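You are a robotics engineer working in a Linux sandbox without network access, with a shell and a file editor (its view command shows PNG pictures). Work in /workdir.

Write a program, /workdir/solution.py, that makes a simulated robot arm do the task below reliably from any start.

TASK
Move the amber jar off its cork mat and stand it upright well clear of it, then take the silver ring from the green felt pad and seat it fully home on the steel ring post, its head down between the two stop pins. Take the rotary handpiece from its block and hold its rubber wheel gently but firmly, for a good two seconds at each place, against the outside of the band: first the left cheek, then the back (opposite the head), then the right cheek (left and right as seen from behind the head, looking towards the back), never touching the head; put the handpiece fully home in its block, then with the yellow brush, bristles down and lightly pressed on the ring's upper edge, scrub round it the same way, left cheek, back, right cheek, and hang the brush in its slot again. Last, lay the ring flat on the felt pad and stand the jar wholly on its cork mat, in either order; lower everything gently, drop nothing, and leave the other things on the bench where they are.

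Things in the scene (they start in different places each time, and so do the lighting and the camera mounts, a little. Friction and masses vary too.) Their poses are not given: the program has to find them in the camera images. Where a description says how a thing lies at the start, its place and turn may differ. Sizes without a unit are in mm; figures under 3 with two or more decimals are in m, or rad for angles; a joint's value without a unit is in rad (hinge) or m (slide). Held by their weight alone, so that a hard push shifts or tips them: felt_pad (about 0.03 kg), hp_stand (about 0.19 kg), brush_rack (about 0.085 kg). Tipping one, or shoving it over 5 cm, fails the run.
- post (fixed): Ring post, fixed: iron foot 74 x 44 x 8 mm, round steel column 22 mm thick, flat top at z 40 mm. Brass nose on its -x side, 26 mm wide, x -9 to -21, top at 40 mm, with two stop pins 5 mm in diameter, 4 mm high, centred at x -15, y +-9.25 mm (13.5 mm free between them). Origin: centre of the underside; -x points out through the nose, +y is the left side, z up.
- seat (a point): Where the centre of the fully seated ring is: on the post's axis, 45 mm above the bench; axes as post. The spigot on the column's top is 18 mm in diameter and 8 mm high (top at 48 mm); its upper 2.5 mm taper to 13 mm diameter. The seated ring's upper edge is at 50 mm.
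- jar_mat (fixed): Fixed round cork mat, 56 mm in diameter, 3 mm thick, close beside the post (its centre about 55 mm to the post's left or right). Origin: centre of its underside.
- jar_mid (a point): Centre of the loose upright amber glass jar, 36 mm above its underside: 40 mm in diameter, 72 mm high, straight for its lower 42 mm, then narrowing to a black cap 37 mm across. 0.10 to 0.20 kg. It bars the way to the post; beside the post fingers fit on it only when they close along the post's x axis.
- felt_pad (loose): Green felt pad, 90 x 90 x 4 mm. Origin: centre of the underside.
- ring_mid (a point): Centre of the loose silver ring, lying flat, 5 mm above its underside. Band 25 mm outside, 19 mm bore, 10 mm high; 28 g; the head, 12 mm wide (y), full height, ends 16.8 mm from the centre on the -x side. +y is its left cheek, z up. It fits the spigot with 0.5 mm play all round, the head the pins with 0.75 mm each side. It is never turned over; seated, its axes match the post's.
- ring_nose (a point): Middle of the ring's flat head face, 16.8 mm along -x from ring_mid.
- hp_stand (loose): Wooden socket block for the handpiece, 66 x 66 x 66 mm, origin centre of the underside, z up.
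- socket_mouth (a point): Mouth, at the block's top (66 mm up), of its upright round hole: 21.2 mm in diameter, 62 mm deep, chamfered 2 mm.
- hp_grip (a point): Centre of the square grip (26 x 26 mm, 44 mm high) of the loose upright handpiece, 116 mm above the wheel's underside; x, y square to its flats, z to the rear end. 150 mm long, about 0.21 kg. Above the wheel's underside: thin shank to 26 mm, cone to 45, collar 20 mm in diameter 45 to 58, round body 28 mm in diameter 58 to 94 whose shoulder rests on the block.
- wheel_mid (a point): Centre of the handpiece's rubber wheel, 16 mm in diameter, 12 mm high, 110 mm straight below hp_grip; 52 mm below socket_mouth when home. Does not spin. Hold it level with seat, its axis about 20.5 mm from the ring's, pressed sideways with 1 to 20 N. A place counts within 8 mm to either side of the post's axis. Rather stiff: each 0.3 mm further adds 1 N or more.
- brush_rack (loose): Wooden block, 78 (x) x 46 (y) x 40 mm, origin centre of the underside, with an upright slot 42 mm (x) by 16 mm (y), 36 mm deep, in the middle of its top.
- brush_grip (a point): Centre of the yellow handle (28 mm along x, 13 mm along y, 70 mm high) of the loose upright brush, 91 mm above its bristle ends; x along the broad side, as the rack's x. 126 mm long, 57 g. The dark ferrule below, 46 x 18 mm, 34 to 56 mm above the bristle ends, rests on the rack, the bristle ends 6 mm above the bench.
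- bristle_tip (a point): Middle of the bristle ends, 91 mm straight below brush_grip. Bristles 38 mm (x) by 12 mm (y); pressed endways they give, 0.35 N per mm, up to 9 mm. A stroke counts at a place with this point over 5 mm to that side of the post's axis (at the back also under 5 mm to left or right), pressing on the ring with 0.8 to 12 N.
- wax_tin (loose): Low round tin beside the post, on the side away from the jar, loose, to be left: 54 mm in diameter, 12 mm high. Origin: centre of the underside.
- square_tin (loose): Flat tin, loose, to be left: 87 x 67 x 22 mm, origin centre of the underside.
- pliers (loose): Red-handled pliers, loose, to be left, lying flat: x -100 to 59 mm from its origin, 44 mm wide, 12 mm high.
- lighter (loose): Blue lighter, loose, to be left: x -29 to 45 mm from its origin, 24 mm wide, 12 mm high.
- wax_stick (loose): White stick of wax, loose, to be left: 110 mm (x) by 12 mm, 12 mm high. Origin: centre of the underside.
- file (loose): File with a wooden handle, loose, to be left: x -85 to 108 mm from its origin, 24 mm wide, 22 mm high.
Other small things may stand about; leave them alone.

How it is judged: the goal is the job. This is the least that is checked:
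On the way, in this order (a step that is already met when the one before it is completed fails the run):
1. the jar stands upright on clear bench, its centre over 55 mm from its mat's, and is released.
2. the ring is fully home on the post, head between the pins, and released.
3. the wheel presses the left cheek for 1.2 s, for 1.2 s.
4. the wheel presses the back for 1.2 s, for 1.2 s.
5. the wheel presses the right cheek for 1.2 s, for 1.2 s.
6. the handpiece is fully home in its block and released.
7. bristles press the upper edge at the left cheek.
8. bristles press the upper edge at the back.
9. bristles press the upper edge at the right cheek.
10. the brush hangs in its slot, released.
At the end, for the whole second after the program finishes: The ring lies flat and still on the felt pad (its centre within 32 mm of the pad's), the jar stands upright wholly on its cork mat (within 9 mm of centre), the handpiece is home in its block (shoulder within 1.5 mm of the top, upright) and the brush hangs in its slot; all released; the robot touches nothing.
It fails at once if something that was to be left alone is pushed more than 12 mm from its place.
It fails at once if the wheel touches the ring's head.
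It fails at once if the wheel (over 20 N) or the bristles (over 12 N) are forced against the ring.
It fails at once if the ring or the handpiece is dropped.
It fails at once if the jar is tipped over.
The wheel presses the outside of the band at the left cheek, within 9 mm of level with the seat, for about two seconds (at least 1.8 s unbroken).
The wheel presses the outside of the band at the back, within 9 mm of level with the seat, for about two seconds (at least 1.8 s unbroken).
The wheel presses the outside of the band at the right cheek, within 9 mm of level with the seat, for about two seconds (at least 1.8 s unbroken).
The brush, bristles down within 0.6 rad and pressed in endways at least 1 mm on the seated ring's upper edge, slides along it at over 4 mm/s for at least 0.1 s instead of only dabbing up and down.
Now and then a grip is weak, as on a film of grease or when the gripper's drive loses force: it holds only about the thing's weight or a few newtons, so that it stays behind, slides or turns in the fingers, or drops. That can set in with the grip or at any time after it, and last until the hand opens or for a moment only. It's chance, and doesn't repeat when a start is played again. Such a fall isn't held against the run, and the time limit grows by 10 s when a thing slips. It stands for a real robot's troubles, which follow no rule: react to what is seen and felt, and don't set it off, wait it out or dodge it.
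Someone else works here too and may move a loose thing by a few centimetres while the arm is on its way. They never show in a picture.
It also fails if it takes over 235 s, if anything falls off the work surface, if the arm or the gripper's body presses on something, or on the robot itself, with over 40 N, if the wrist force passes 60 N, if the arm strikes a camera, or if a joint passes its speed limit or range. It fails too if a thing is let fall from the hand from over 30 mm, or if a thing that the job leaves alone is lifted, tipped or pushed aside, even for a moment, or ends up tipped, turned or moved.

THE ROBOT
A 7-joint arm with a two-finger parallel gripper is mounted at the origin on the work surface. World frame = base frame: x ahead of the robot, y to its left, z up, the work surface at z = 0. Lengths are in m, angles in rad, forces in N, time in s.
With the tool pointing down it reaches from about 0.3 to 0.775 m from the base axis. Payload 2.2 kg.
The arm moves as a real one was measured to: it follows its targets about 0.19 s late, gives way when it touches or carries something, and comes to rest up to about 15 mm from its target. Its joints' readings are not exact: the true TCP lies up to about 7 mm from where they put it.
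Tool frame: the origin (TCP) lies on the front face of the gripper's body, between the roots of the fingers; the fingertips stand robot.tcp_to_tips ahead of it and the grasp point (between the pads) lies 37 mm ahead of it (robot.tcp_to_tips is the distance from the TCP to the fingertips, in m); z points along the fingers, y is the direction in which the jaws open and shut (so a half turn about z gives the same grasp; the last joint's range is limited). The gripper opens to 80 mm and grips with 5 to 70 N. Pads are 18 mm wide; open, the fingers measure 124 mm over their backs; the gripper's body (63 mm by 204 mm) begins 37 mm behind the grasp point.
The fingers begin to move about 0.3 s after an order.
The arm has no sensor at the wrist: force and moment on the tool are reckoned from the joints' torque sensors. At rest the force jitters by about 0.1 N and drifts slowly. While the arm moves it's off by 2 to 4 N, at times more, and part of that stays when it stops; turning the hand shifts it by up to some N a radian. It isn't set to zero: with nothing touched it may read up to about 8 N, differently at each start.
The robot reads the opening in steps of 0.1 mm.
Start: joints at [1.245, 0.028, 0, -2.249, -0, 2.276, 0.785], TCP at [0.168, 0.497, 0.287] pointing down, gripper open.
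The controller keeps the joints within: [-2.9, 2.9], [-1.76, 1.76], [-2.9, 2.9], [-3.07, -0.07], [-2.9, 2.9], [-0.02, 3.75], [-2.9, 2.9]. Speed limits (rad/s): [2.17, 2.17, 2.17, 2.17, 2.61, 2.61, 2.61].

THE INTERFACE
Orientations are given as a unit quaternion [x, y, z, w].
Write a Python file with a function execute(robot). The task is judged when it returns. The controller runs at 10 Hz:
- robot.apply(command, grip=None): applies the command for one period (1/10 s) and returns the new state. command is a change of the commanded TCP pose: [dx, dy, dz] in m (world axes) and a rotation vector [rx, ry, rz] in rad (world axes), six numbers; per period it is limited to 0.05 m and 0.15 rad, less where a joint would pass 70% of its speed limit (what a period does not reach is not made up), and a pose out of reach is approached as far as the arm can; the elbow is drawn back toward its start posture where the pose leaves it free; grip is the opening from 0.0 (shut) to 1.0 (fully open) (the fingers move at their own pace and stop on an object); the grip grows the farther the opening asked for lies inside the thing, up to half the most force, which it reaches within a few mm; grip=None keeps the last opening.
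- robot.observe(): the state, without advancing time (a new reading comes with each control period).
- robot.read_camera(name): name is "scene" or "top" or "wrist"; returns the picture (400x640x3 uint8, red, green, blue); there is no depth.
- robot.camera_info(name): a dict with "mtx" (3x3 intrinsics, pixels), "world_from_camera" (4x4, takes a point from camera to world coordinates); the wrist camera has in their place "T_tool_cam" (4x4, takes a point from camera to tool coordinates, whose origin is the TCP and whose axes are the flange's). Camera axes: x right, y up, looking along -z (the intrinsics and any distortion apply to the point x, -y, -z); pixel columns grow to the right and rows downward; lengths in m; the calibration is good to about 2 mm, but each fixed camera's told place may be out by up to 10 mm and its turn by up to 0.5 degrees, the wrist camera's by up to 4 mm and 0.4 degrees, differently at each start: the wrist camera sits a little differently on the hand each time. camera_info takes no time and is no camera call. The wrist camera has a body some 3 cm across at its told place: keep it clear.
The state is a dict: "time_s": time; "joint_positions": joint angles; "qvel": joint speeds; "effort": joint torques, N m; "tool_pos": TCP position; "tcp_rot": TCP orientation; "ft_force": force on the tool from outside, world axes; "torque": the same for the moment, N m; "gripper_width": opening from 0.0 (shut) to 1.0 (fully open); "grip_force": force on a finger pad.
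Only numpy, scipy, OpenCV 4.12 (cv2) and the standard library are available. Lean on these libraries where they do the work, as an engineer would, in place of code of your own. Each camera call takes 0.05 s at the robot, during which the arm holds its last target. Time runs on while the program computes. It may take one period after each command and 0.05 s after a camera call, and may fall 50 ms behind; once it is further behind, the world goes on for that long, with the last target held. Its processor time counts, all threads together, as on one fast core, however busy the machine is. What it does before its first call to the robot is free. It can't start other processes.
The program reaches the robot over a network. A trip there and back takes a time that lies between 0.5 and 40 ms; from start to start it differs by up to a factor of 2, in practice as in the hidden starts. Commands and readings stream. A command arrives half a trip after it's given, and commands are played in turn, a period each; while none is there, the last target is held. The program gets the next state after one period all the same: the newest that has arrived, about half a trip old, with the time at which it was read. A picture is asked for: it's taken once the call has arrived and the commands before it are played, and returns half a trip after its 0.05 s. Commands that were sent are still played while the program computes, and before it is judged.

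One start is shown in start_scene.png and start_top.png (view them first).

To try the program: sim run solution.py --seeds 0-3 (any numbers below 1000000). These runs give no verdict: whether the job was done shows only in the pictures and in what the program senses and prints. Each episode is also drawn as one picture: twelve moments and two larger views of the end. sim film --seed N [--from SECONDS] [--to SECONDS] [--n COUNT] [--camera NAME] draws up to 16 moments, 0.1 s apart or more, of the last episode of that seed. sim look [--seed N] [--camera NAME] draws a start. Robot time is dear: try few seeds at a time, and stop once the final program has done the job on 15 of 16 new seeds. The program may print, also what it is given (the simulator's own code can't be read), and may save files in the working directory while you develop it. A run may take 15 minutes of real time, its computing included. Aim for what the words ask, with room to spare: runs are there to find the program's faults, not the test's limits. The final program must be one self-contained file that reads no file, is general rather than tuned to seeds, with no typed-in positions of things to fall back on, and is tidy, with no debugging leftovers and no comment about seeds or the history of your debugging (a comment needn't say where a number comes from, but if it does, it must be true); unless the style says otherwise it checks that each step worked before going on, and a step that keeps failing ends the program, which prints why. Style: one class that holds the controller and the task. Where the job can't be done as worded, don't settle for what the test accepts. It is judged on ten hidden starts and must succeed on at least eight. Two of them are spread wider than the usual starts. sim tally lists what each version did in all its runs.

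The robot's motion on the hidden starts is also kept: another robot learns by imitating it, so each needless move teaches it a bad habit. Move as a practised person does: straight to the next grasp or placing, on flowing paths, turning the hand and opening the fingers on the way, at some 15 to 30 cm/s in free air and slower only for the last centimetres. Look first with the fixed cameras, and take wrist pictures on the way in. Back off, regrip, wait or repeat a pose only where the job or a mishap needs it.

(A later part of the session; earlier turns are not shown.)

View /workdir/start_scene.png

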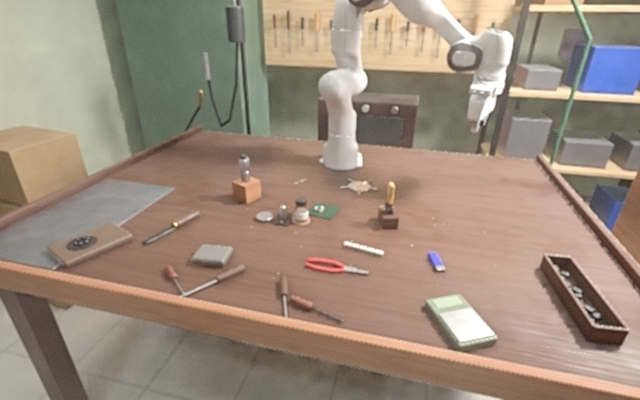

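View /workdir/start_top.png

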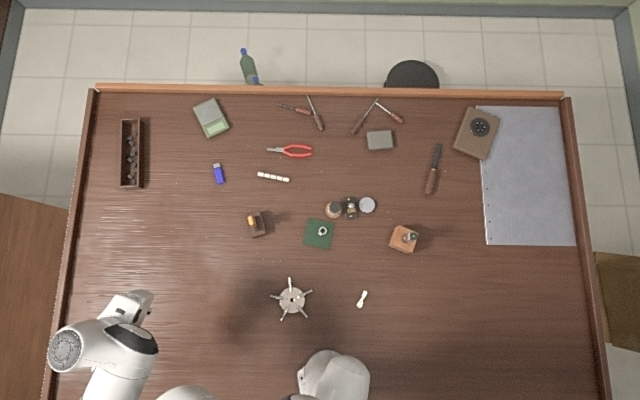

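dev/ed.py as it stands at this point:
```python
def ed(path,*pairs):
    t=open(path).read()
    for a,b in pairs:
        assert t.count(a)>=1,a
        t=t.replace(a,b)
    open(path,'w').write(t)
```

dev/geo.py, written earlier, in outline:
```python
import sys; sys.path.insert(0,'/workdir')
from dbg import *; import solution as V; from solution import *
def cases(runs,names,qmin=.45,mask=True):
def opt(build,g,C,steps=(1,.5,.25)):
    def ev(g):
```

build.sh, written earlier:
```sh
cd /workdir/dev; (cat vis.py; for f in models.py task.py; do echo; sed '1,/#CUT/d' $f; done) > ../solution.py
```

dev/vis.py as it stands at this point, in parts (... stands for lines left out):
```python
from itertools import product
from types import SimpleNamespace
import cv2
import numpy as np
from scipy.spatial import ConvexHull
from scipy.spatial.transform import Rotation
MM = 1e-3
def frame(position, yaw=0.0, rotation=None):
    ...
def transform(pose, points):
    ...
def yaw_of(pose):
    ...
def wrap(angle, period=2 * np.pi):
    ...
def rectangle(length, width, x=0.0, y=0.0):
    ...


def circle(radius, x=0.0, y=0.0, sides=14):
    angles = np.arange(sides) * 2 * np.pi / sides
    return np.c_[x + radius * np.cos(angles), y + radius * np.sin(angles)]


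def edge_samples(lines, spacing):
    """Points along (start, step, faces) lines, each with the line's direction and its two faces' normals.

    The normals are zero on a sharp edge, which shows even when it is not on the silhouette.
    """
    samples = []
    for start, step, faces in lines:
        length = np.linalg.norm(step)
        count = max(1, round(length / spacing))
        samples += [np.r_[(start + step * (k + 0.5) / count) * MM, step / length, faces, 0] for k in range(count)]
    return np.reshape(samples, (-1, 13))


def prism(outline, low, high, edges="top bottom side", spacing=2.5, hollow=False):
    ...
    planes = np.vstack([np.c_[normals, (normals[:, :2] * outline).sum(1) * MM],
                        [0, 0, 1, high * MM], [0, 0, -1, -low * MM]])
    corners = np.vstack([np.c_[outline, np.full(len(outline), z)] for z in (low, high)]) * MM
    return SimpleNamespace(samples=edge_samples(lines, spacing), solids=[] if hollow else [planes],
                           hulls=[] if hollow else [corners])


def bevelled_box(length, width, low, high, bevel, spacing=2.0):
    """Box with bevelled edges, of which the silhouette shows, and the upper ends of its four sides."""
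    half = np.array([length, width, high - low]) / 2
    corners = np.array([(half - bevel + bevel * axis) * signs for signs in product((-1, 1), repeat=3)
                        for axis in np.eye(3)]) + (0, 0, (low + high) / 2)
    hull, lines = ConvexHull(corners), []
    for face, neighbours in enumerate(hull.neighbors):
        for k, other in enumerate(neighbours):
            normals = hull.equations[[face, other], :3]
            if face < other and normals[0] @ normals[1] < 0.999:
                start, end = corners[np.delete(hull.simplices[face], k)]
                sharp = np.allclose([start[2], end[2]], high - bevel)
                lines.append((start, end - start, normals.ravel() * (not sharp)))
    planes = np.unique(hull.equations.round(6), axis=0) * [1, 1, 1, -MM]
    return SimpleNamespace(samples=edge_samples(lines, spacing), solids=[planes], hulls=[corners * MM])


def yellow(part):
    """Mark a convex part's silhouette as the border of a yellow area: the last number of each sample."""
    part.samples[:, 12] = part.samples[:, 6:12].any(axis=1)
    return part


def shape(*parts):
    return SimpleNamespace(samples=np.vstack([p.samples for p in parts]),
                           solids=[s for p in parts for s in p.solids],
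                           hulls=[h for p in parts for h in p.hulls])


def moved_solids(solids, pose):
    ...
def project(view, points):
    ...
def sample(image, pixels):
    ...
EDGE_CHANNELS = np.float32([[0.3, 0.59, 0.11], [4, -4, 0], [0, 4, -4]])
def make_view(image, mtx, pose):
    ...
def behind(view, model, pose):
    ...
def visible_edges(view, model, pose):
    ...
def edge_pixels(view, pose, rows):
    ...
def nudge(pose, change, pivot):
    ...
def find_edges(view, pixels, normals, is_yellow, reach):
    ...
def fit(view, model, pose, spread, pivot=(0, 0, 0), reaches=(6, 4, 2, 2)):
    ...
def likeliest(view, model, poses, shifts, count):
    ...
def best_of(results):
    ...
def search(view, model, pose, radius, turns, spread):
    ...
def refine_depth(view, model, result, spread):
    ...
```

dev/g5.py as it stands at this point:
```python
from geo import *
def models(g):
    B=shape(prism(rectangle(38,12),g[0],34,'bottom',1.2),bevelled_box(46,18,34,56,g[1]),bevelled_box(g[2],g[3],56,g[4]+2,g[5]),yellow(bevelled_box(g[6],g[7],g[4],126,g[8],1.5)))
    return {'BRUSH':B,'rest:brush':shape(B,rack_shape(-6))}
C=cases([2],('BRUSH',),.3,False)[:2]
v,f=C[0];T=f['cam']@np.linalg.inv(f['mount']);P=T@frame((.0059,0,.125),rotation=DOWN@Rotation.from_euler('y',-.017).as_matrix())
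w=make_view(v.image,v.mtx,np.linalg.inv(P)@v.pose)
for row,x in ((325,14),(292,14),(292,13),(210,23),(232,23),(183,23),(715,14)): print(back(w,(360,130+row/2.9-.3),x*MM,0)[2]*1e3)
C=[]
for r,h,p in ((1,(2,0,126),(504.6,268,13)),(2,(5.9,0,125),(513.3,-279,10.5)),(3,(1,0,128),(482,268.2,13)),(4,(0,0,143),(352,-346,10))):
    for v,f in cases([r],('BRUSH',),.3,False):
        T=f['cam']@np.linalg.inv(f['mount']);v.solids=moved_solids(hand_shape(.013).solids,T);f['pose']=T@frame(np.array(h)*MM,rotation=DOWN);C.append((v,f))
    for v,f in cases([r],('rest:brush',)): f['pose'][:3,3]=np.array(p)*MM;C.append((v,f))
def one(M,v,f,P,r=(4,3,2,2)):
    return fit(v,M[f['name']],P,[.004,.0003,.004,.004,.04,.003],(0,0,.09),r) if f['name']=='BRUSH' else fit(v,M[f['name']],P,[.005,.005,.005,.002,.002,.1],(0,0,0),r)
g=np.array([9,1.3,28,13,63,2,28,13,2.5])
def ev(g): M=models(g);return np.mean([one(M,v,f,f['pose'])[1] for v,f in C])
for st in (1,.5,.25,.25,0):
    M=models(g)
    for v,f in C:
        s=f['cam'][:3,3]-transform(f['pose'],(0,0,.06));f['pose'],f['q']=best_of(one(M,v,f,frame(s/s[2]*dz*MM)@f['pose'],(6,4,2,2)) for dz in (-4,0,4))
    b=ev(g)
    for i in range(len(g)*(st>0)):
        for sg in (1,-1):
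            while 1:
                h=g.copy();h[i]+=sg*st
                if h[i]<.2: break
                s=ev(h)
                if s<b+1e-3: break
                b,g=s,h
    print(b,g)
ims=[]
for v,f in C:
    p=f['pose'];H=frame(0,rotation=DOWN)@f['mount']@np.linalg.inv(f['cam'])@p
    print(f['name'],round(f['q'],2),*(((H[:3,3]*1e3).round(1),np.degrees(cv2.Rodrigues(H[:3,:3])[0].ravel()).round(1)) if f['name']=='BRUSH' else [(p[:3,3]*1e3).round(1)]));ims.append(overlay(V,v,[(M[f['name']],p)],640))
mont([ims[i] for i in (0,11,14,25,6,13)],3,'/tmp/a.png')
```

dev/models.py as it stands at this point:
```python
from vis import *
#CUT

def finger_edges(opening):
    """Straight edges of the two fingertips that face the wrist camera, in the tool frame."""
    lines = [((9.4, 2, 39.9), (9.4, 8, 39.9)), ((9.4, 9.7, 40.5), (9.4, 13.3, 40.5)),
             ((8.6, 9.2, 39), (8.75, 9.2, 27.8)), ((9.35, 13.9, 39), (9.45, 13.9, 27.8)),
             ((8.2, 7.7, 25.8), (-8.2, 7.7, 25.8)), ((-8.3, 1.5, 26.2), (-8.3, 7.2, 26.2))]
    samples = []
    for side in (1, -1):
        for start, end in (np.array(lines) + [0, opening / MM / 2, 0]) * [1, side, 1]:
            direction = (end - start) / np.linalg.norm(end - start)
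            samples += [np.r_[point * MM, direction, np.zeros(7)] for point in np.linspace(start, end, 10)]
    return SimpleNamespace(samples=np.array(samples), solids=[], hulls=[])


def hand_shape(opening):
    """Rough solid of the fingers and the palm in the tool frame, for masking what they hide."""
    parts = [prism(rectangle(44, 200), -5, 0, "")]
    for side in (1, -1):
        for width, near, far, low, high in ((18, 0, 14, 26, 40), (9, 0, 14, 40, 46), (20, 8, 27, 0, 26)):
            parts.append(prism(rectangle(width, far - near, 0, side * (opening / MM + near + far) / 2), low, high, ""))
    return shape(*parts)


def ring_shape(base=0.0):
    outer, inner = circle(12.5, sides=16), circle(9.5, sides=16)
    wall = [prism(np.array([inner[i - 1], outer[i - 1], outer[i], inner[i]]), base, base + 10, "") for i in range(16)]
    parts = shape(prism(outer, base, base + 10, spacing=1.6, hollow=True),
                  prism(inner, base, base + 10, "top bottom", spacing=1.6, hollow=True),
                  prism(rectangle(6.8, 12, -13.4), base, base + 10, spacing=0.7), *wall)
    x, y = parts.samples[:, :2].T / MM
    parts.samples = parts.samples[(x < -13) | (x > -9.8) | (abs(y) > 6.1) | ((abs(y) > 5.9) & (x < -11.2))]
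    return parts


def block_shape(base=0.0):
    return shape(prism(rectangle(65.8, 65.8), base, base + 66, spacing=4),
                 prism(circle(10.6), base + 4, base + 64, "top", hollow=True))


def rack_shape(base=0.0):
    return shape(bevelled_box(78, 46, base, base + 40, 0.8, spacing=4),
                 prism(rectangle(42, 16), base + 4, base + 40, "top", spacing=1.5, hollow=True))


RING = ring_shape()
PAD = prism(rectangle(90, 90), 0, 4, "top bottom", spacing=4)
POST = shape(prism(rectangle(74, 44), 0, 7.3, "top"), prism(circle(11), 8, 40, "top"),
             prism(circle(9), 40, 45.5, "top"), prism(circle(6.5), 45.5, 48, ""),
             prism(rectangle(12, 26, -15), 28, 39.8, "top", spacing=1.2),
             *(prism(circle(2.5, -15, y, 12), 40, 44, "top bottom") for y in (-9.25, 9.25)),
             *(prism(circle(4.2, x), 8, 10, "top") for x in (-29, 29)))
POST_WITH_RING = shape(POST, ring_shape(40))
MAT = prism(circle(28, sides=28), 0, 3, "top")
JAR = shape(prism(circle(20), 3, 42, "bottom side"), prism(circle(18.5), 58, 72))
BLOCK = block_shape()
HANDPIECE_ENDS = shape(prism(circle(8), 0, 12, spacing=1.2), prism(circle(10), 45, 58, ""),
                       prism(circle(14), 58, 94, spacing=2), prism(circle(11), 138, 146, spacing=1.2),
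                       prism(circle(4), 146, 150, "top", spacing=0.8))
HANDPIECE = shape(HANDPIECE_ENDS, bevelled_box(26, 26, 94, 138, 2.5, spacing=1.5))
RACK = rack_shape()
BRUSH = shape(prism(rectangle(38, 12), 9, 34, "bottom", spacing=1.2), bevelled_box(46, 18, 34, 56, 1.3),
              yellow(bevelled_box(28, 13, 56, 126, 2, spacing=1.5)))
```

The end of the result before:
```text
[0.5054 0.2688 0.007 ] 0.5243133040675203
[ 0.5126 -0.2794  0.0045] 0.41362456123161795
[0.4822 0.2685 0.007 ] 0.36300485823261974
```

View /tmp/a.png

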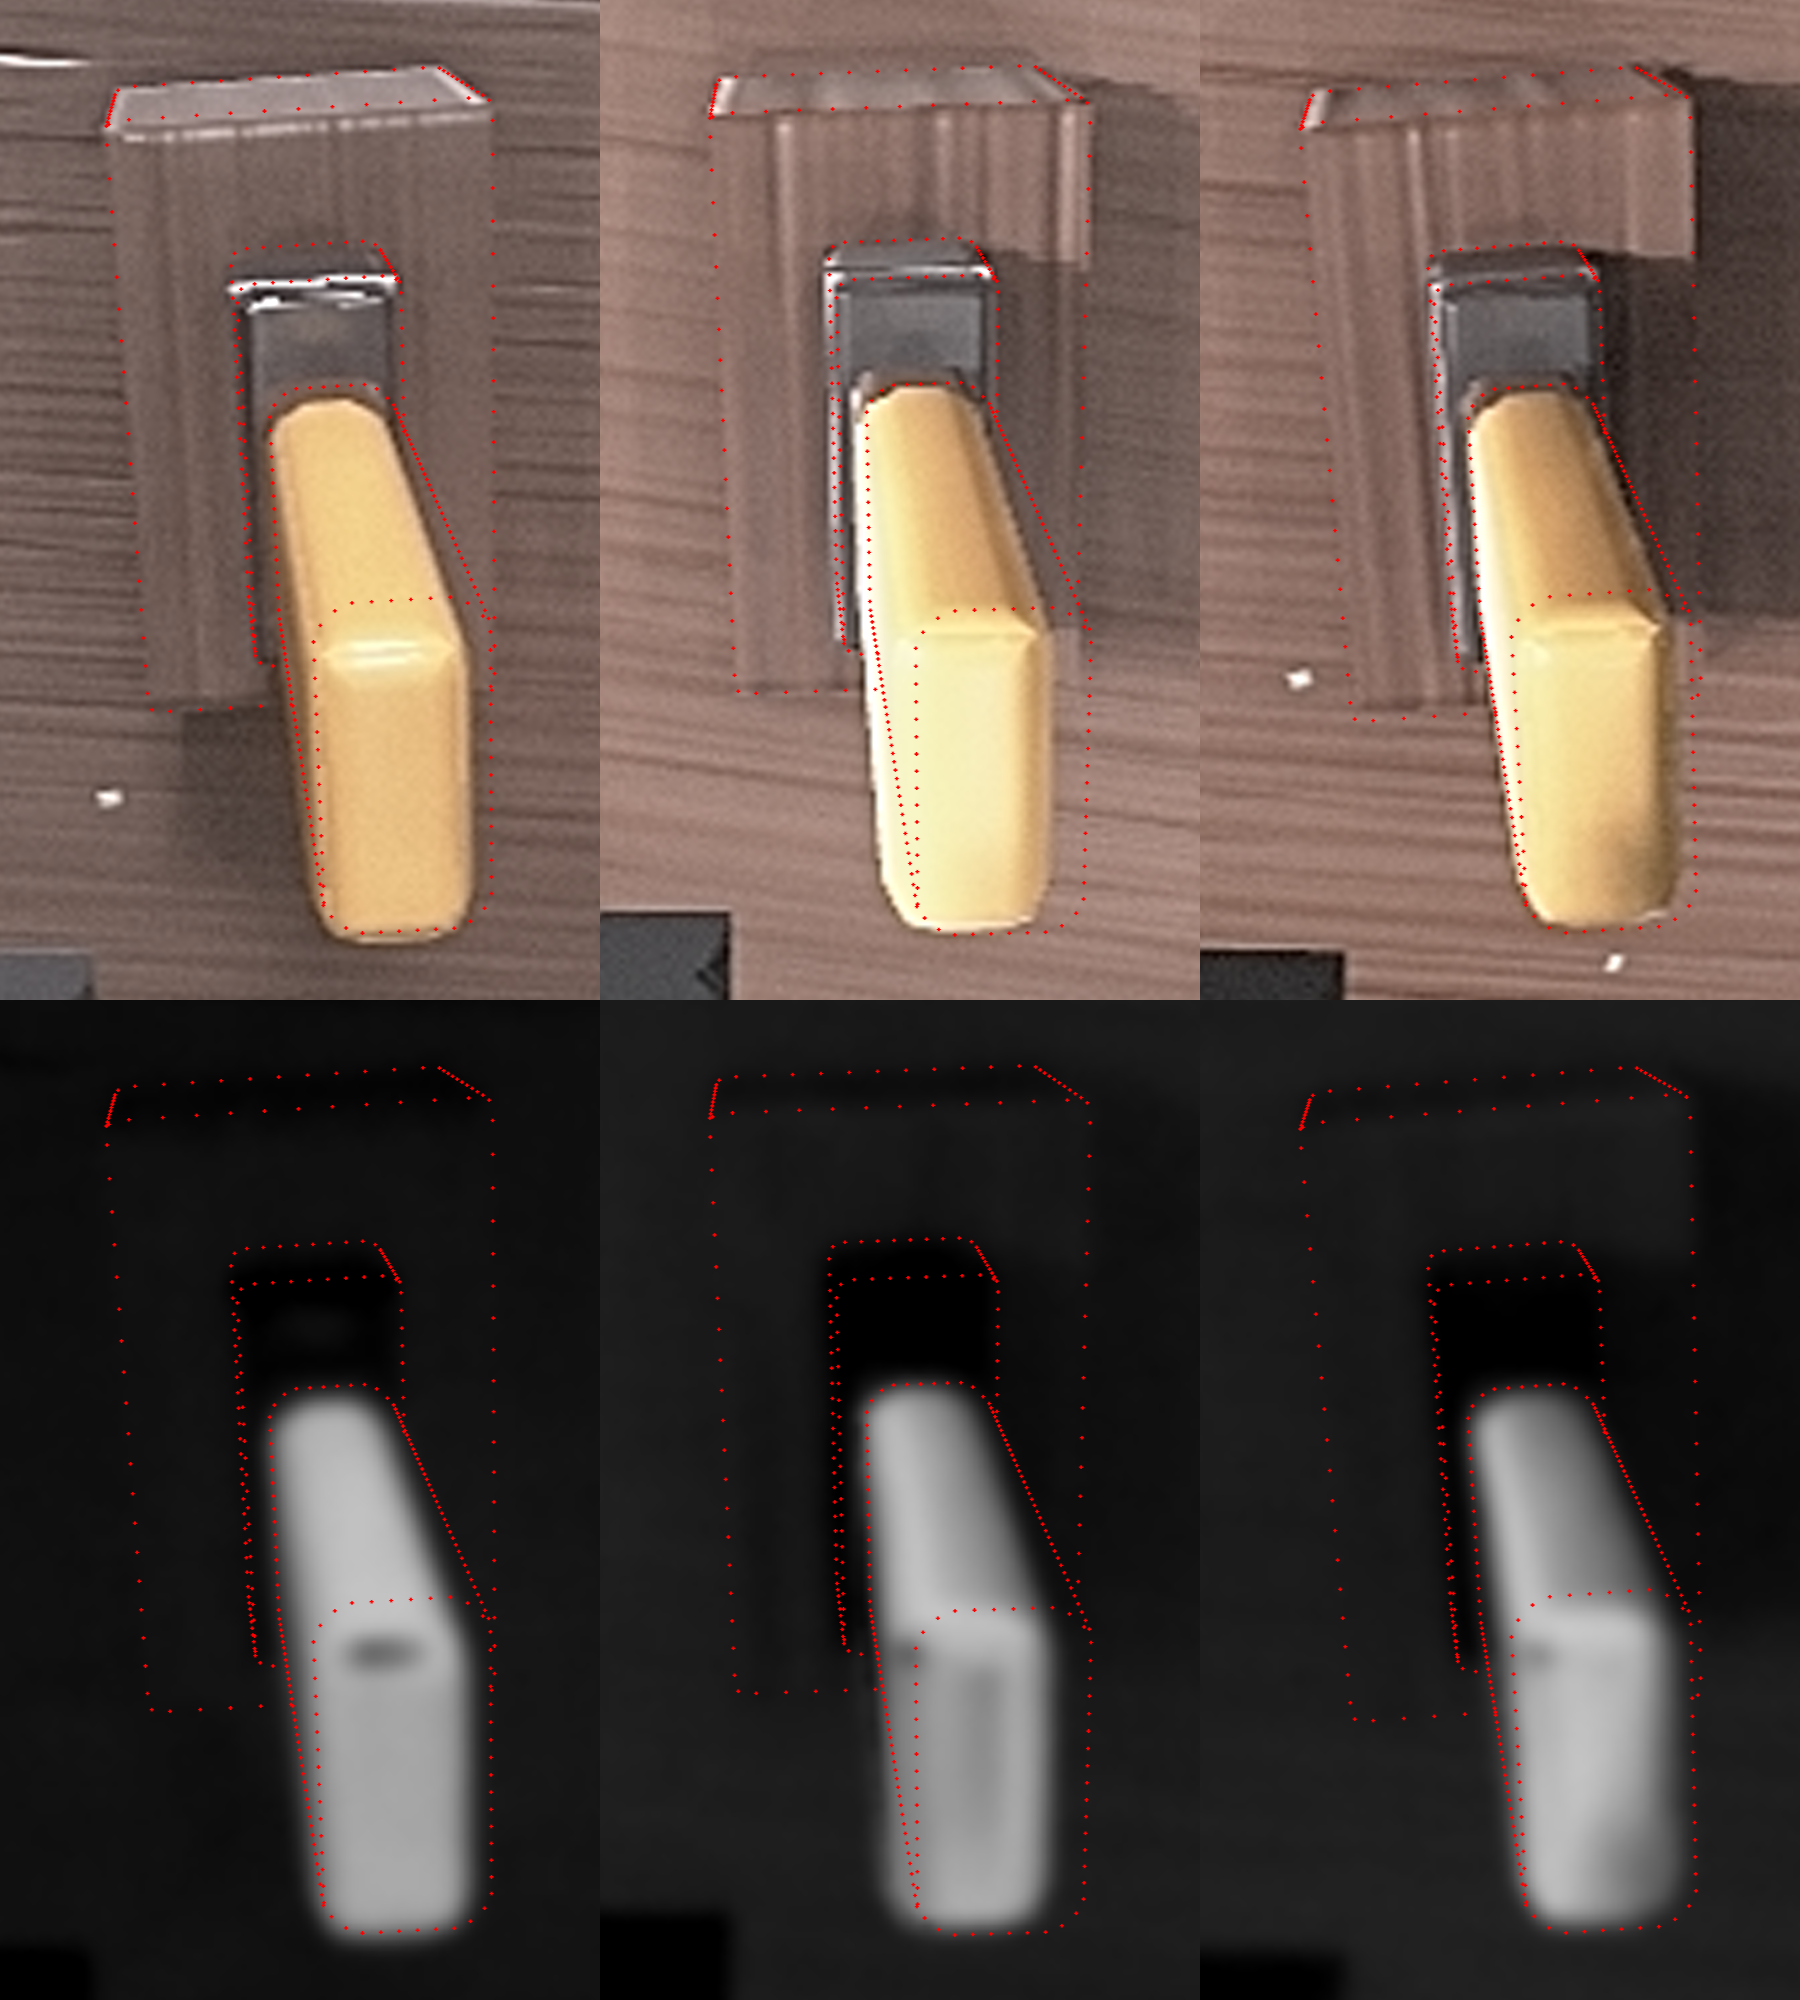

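```bash
cd /workdir/dev; python3 - <<'E'
from ed import ed
ed('vis.py',('''    part.samples[:, 12] = part.samples[:, 6:12].any(axis=1)
''','''    part.samples = part.samples[part.samples[:, 6:12].any(axis=1)]
    part.samples[:, 12] = 1
'''),("Mark a convex part's silhouette as the border of a yellow area: the last number of each sample.","Keep only a convex part's silhouette, marked in each sample's last number as the border of a yellow area."))
t=open('g5.py').read()
a=t.index("    B=shape");b=t.index("    return {")
t=t[:a]+"    B=shape(prism(rectangle(38,12),g[0],34,'bottom',1.2),bevelled_box(46,18,34,g[2],g[1],1.5),prism(rectangle(g[3],g[5]),56,66,'bottom',1.5),yellow(bevelled_box(g[6],g[7],g[4],126,g[8],1.5)),prism(rectangle(g[9],8),124,125.3,'top',1.2,hollow=True));B.samples=B.samples[(B.samples[:,12]>0)|(B.samples[:,2]<.12)|(abs(B.samples[:,4])>.9)]\n"+t[b:]
t=t.replace("[9,1.3,28,13,63,2,28,13,2.5]","[9,1.,50,27,64.5,13,27.6,12.5,2.2,26.8]").replace(".005,.002,.002,.1],(0,0,0)",".005,.015,.015,.1],(0,0,.05)").replace("(1,.5,.25,.25,0)","(.5,.5,.25,.25,0)")
open('g5.py','w').write(t)
E
sh build.sh; OMP_NUM_THREADS=1 OPENBLAS_NUM_THREADS=1 python3 g5.py | tail -30
```

View /tmp/a.png

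```text
0.6171275151214052 [ 9.    0.75 51.25 26.5  64.   12.5  27.1  12.75  2.95 26.8 ]
0.626127699971785 [ 9.    0.75 51.25 26.5  64.   12.5  27.1  12.75  2.95 26.8 ]
BRUSH 0.62 [   0.3    0.4 -129.4] [ 0.3  0.2 -0.1]
BRUSH 0.62 [   1.5   -0.3 -132.8] [ 0.4 -2.  -0.1]
BRUSH 0.61 [   0.7   -0.6 -131.9] [ 0.  -1.  -0.1]
BRUSH 0.6 [   1.6   -0.4 -131.5] [ 0.2 -1.6 -0. ]
BRUSH 0.6 [   1.1   -0.6 -132.4] [ 0.1 -1.5 -0. ]
rest:brush 0.57 [504.1 269.6   9.1]
rest:brush 0.55 [504.1 266.2   8.5]
BRUSH 0.67 [   4.4    0.  -126.3] [ 0.2  0.  -0.1]
BRUSH 0.67 [   3.7   -0.2 -125. ] [-0.2  1.  -0. ]
BRUSH 0.64 [   4.    -0.1 -124.2] [-0.2  1.  -0.1]
BRUSH 0.71 [   4.6    0.2 -126.6] [ 0.4 -0.2 -0.2]
BRUSH 0.7 [   4.1    0.2 -127.1] [ 0.4 -0.  -0.2]
rest:brush 0.71 [ 514.8 -280.8   14.9]
rest:brush 0.62 [ 511.3 -282.3    2.8]
BRUSH 0.68 [  -1.     0.8 -134.3] [ 1.1 -1.9 -0.2]
BRUSH 0.67 [  -0.9    0.8 -130.5] [ 0.6 -0.6 -0.1]
BRUSH 0.63 [  -0.7    0.9 -130.7] [ 0.6 -0.8 -0.1]
BRUSH 0.61 [  -0.3    0.6 -135. ] [ 0.9 -2.8 -0.2]
BRUSH 0.65 [  -0.6    0.6 -130.3] [ 0.4 -0.8 -0.1]
rest:brush 0.57 [483.4 265.9  14.2]
rest:brush 0.59 [481.8 265.9   1.5]
BRUSH 0.56 [  -0.2   -0.2 -144.4] [ 0.4  0.1 -0. ]
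BRUSH 0.5 [  -0.    -0.2 -142.7] [ 0.2  0.5 -0.1]
BRUSH 0.52 [   0.4   -0.3 -140.9] [-0.1  0.8 -0.1]
BRUSH 0.63 [  -1.1    0.1 -151.9] [ 1.2 -1.5 -0.1]
BRUSH 0.65 [  -1.3    0.  -151.3] [ 1.1 -1.1 -0.2]
rest:brush 0.64 [ 352.6 -350.7    3.3]
rest:brush 0.58 [ 349.4 -348.8   -6.1]
```

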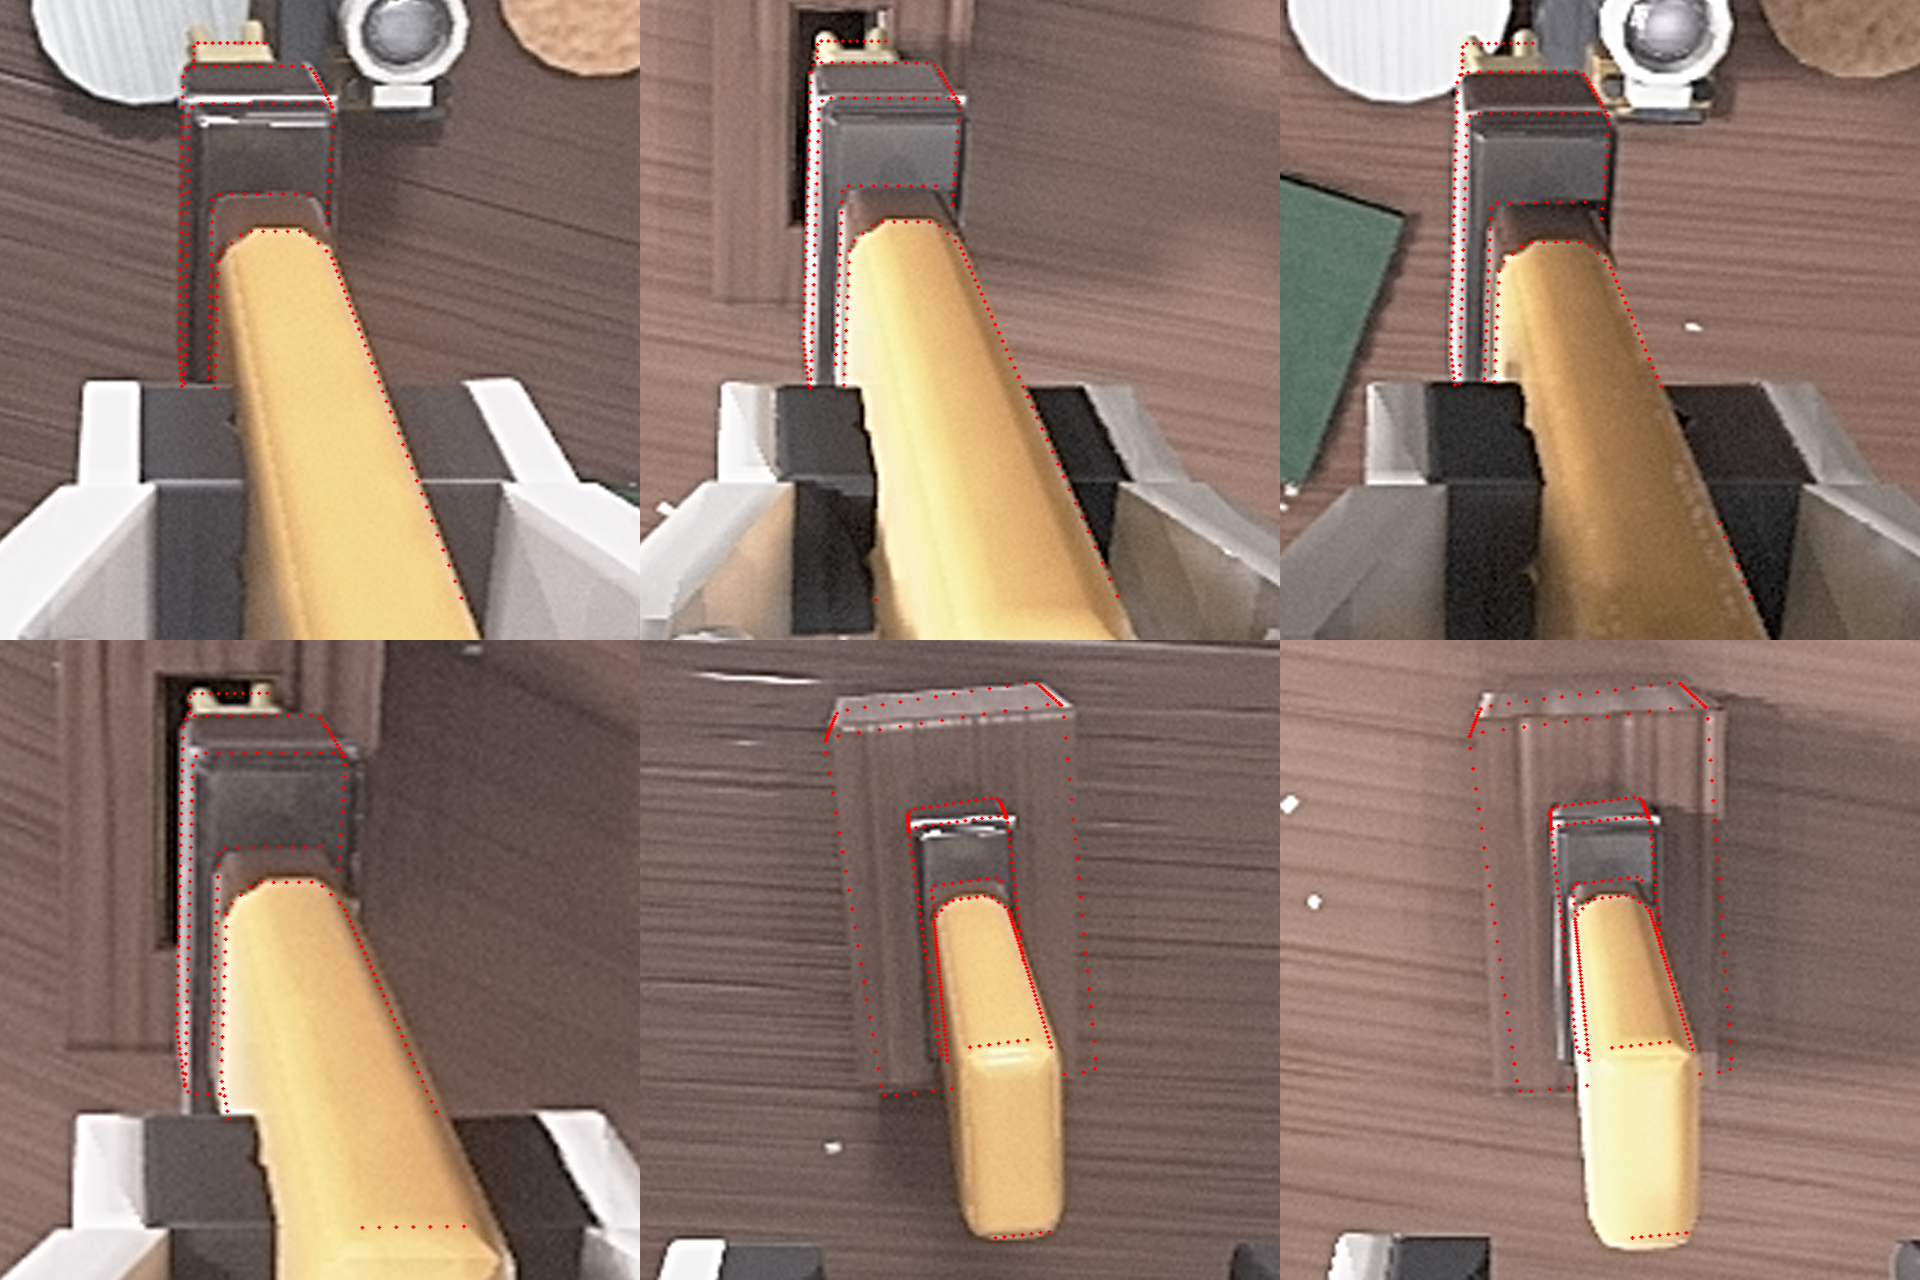

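```bash
cd /workdir/dev; python3 - <<'E'
from ed import ed
t=open('vis.py').read();a=t.index("def yellow");b=t.index("def shape(");open('vis.py','w').write(t[:a]+t[b:])
ed('vis.py',("bevel, spacing=2.0):","bevel, spacing=2.0, yellow=False):"),("sharp = np.allclose","sharp = not yellow and np.allclose"),
("samples=edge_samples(lines, spacing), solids=[planes]","samples=edge_samples(lines, spacing, yellow), solids=[planes]"),("def edge_samples(lines, spacing):","def edge_samples(lines, spacing, yellow=False):"),("faces, 0] for","faces, yellow] for"),
("not on the silhouette.\n","not on the silhouette.\n    A last number tells whether the edge is the border of a yellow area.\n"),("and the upper ends","and unless it is yellow the upper ends"))
ed('models.py',("(18, 0, 14, 26, 40), (9, 0, 14","(18, 0.8, 14, 26, 40), (9, 0.8, 14"))
ed('g5.py',("yellow(bevelled_box(g[6],g[7],g[4],126,g[8],1.5))","bevelled_box(g[6],g[7],g[4],126,g[8],1.5,True)"),("[9,1.,50,27,64.5,13,27.6,12.5,2.2,26.8]","[11,1.,51,26.5,64,12.5,27.6,12.5,2.5,26]"))
E
sh build.sh; OMP_NUM_THREADS=1 OPENBLAS_NUM_THREADS=1 python3 g5.py | tail -30
```

View /tmp/a.png

```text
Traceback (most recent call last):
  File "/workdir/dev/g5.py", line 1, in <module>
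    from geo import *
  File "/workdir/dev/geo.py", line 2, in <module>
    from dbg import *; import solution as V; from solution import *
                       ^^^^^^^^^^^^^^^^^^^^
  File "/workdir/solution.py", line 323, in <module>
    yellow(bevelled_box(28, 13, 56, 126, 2, spacing=1.5)))
    ^^^^^^
NameError: name 'yellow' is not defined
```

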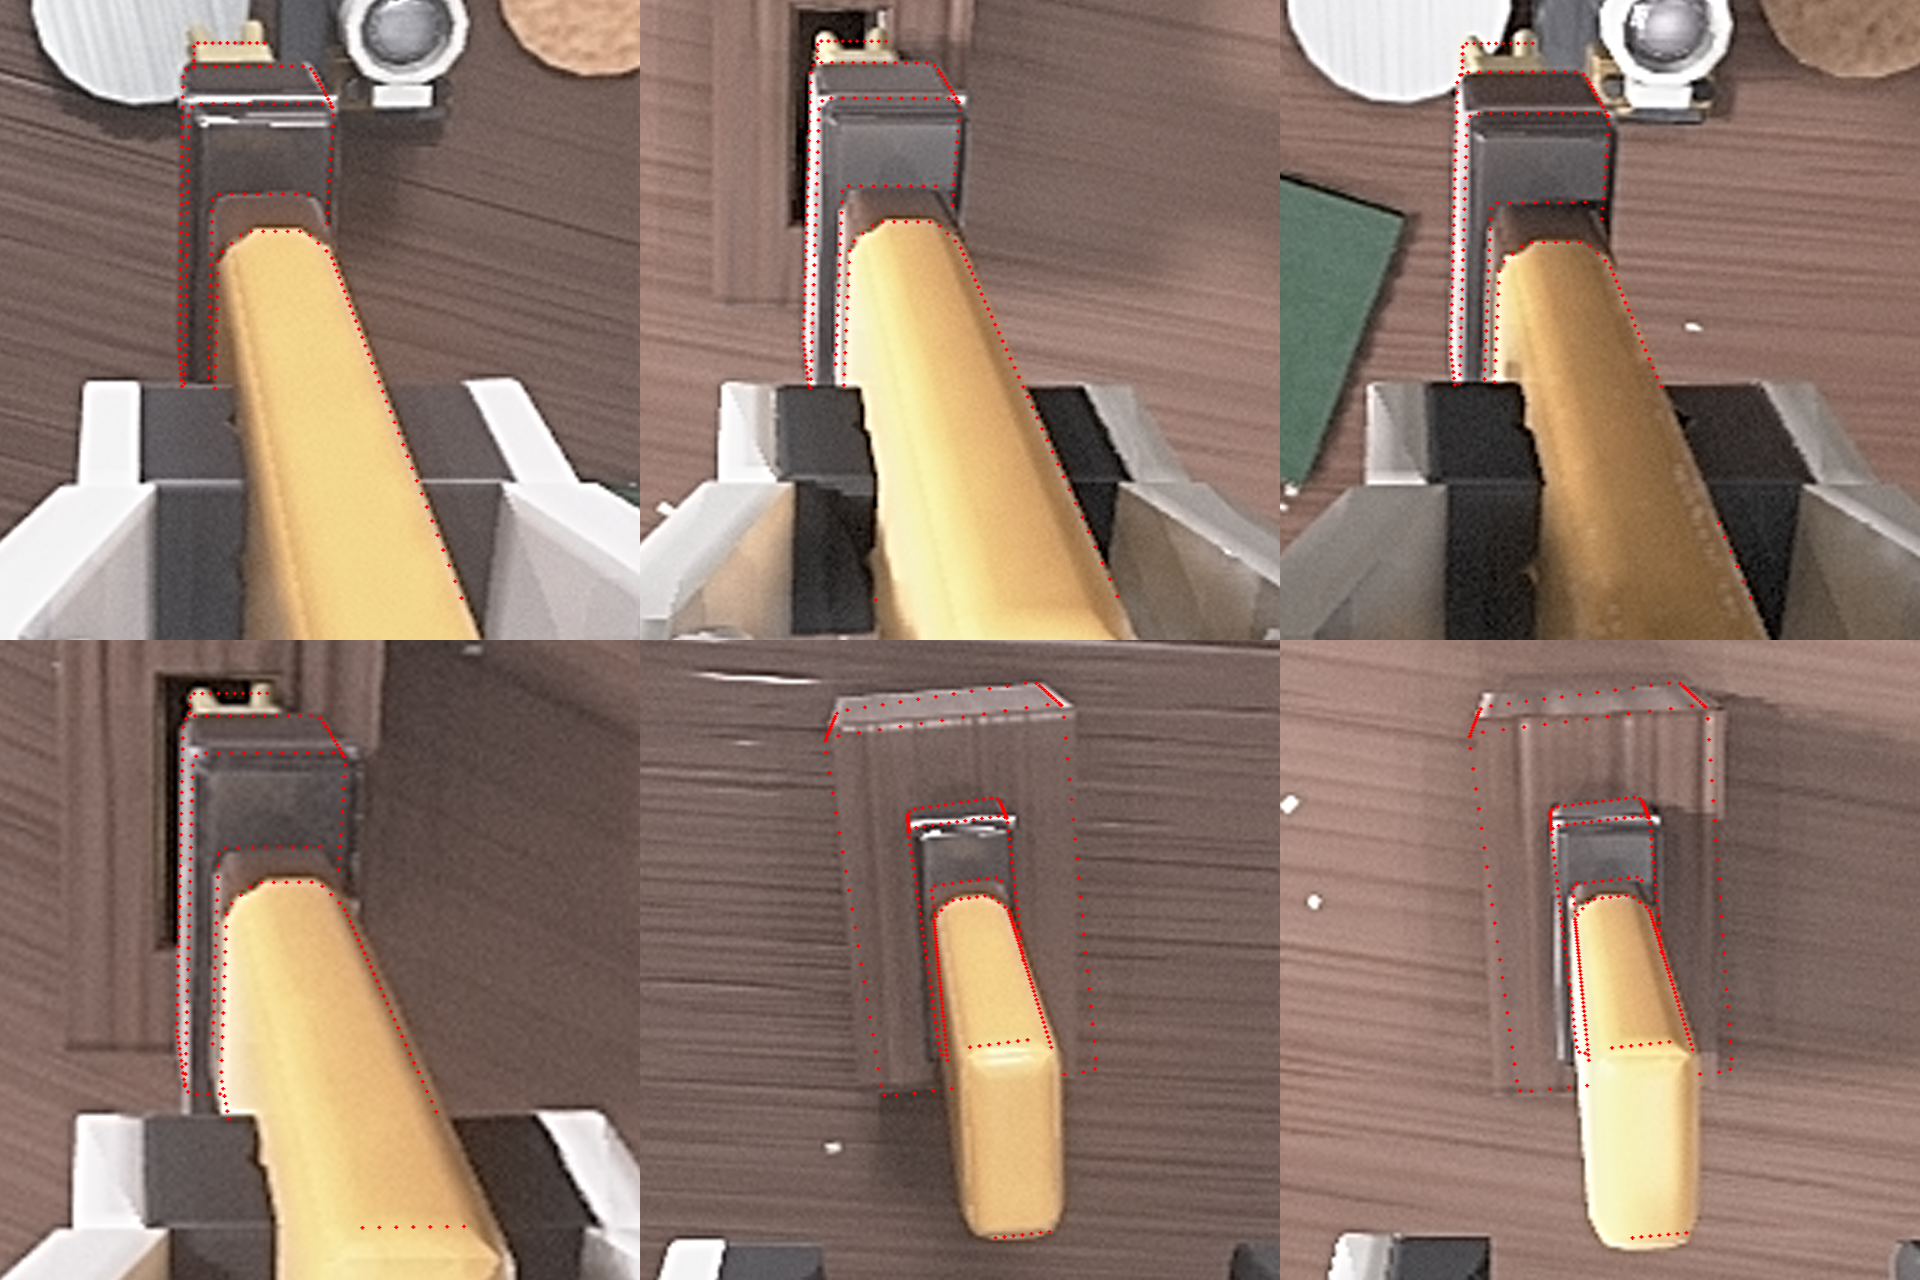

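```bash
cd /workdir/dev; sed -i 's/yellow(bevelled_box(28, 13, 56, 126, 2, spacing=1.5)))/bevelled_box(28, 13, 56, 126, 2, 1.5, True))/' models.py
sh build.sh; OMP_NUM_THREADS=1 OPENBLAS_NUM_THREADS=1 python3 g5.py | tail -30
```

View /tmp/a.png

```text
0.6108897009720137 [11.    0.5  51.   26.5  64.5  12.5  27.6  12.75  3.   26.  ]
0.6220546251969802 [11.    0.5  51.   26.5  64.5  12.5  27.6  12.75  3.   26.  ]
BRUSH 0.61 [   0.4    0.4 -129. ] [ 0.2  0.3 -0. ]
BRUSH 0.61 [   1.1   -0.5 -134. ] [ 0.4 -2.   0.1]
BRUSH 0.61 [  -0.5   -1.  -134.3] [ 0.  -1.   0.1]
BRUSH 0.59 [   1.    -0.5 -133.7] [ 0.3 -1.9  0.1]
BRUSH 0.59 [  -0.1   -0.9 -134. ] [ 0.1 -1.2  0.1]
rest:brush 0.58 [504.7 269.3   6.9]
rest:brush 0.55 [505.6 266.5   8.1]
BRUSH 0.65 [   4.2    0.1 -128.1] [ 0.4 -0.4 -0.2]
BRUSH 0.66 [   3.4   -0.2 -126.3] [-0.   0.8  0. ]
BRUSH 0.64 [   3.3   -0.3 -126.2] [-0.1  0.9 -0. ]
BRUSH 0.69 [   4.3    0.1 -127.4] [ 0.4 -0.3 -0. ]
BRUSH 0.68 [   3.9    0.2 -127.6] [ 0.4 -0.1 -0.1]
rest:brush 0.72 [ 515.  -280.4   14.7]
rest:brush 0.66 [ 512.6 -281.1    7.5]
BRUSH 0.67 [  -1.     0.8 -131.9] [ 0.7 -1.  -0.2]
BRUSH 0.67 [  -1.3    0.8 -131.8] [ 0.7 -0.7 -0.1]
BRUSH 0.62 [  -1.1    0.8 -132.3] [ 0.7 -1.  -0.2]
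BRUSH 0.58 [   0.2    0.4 -131.5] [ 0.3 -1.9 -0.2]
BRUSH 0.65 [  -0.9    0.6 -131.6] [ 0.5 -1.  -0.2]
rest:brush 0.59 [482.8 266.4  11.2]
rest:brush 0.59 [483.  264.9   8.7]
BRUSH 0.55 [  -0.4   -0.2 -142.3] [ 0.1  0.9 -0.1]
BRUSH 0.51 [  -0.3   -0.4 -142.3] [-0.   0.9 -0.2]
BRUSH 0.52 [  -0.    -0.4 -141.9] [-0.1  0.9 -0.1]
BRUSH 0.6 [  -1.4    0.  -150.9] [ 1.  -1.  -0.1]
BRUSH 0.63 [  -2.4   -0.2 -151.7] [ 0.9 -0.4 -0.1]
rest:brush 0.66 [ 353.2 -350.1    4.2]
rest:brush 0.56 [ 351.6 -347.4    6.5]
```

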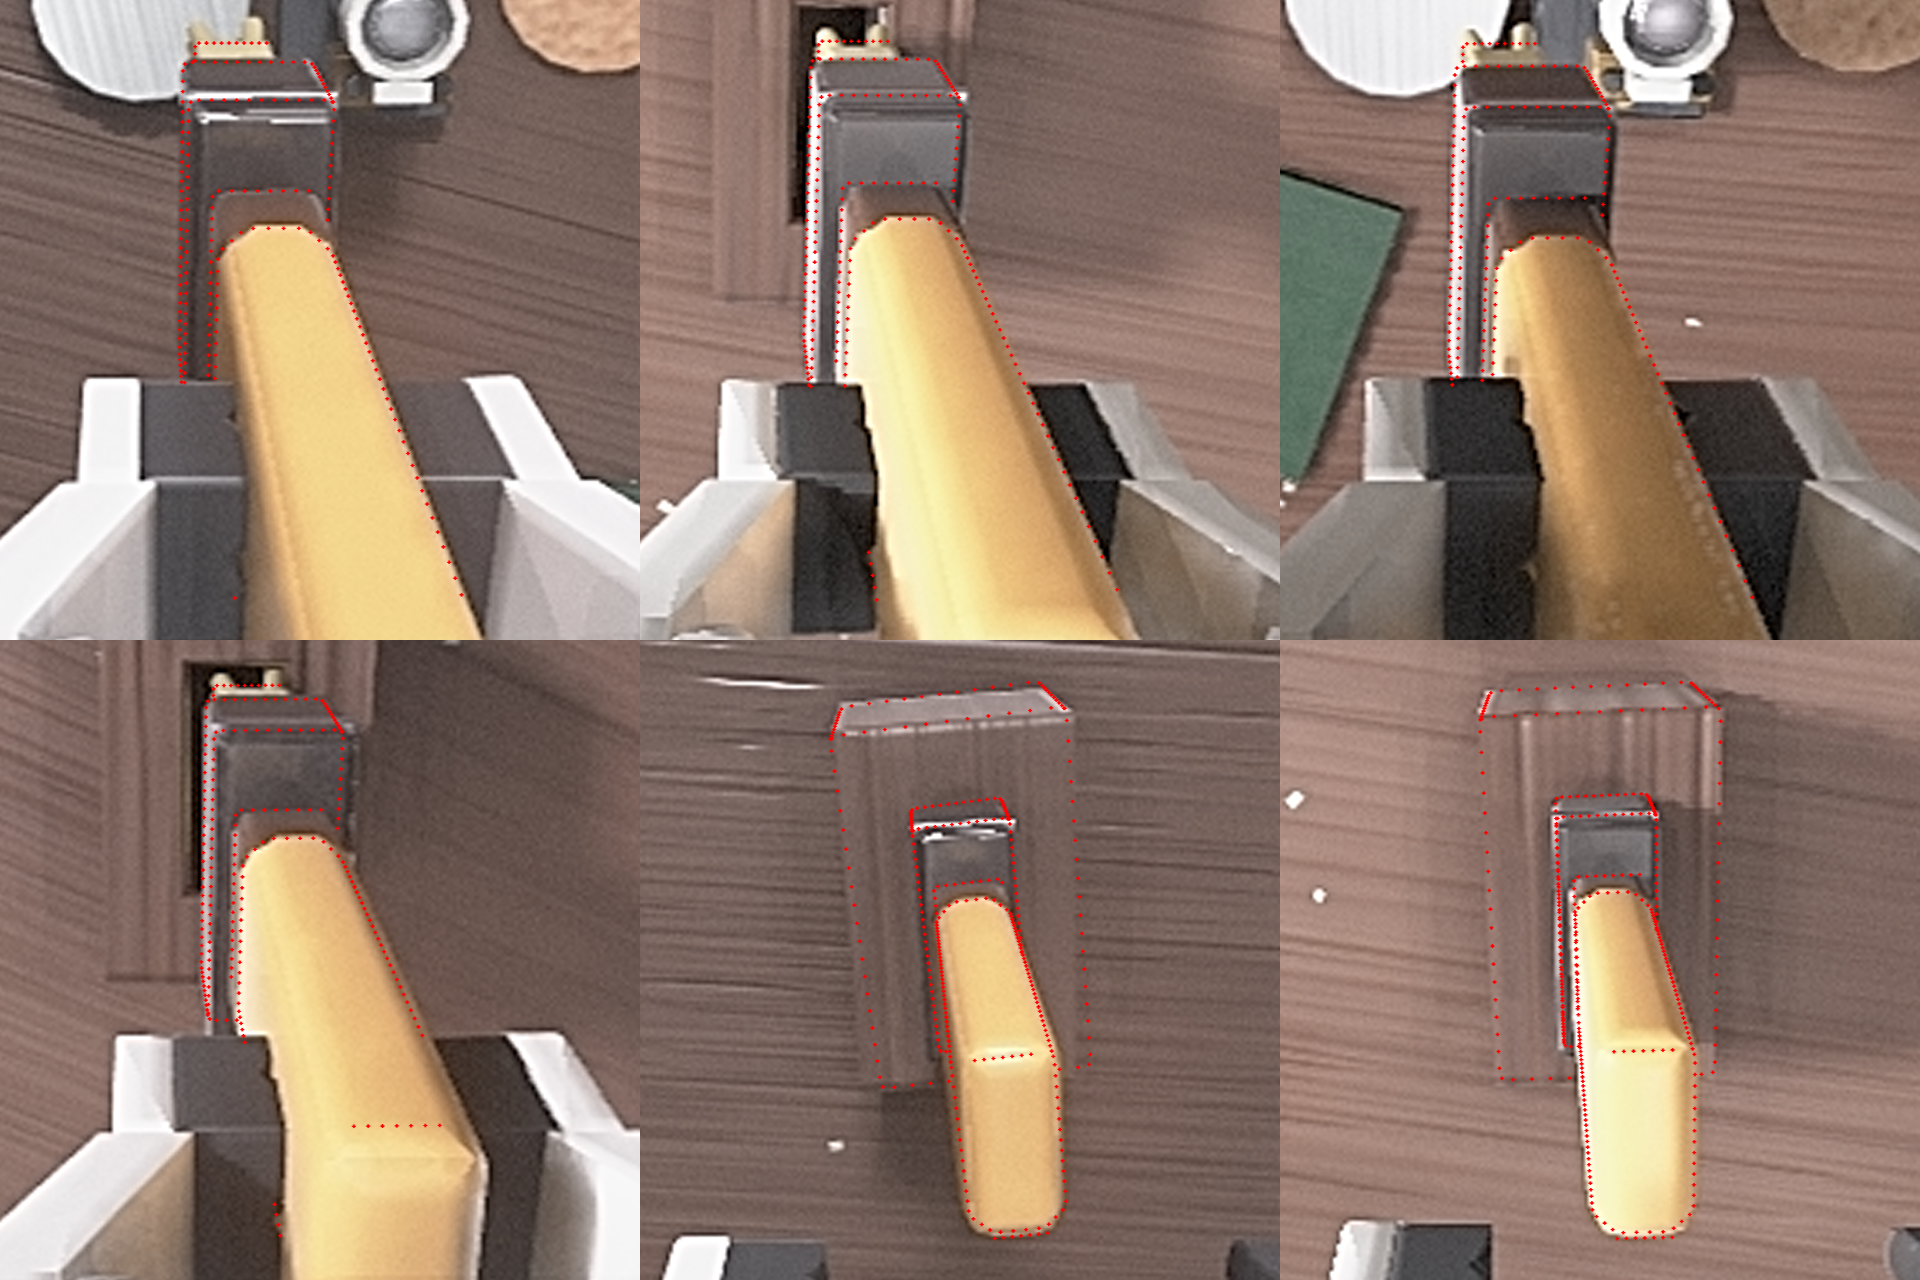

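```bash
cd /workdir/dev; python3 - <<'E'
from geo import *
v,f=cases([4],('BRUSH',),.3,False)[-1];T=f['cam']@np.linalg.inv(f['mount']);P=T@frame((0,0,.15),rotation=DOWN)
B=bevelled_box(27.6,12.75,64.5,126,3,1.5,True)
print(len(visible_edges(v,B,P)))
for s in hand_shape(.013).solids:
    v.solids=moved_solids([s],T);print(len(visible_edges(v,B,P)),s[:,3]*1e3)
print(f['mount'])
E
grep -n "def hand_shape" -A8 models.py
```

```text
125
99 [100.  22. 100.  22.   0.   5.]
125 [ 20.5   9.   -7.3   9.   40.  -26. ]
125 [ 20.5   4.5  -7.3   4.5  46.  -40. ]
125 [ 33.5  10.  -14.5  10.   26.    0. ]
100 [ -7.3   9.   20.5   9.   40.  -26. ]
111 [ -7.3   4.5  20.5   4.5  46.  -40. ]
125 [-14.5  10.   33.5  10.   26.    0. ]
[[-0.0013  0.9507  0.3102  0.0655]
 [ 1.      0.002  -0.0018 -0.0182]
 [-0.0023  0.3102 -0.9507 -0.0508]
 [ 0.      0.      0.      1.    ]]
17:def hand_shape(opening):
18-    """Rough solid of the fingers and the palm in the tool frame, for masking what they hide."""
19-    parts = [prism(rectangle(44, 200), -5, 0, "")]
20-    for side in (1, -1):
21-        for width, near, far, low, high in ((18, 0.8, 14, 26, 40), (9, 0.8, 14, 40, 46), (20, 8, 27, 0, 26)):
22-            parts.append(prism(rectangle(width, far - near, 0, side * (opening / MM + near + far) / 2), low, high, ""))
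23-    return shape(*parts)
24-
25-
```

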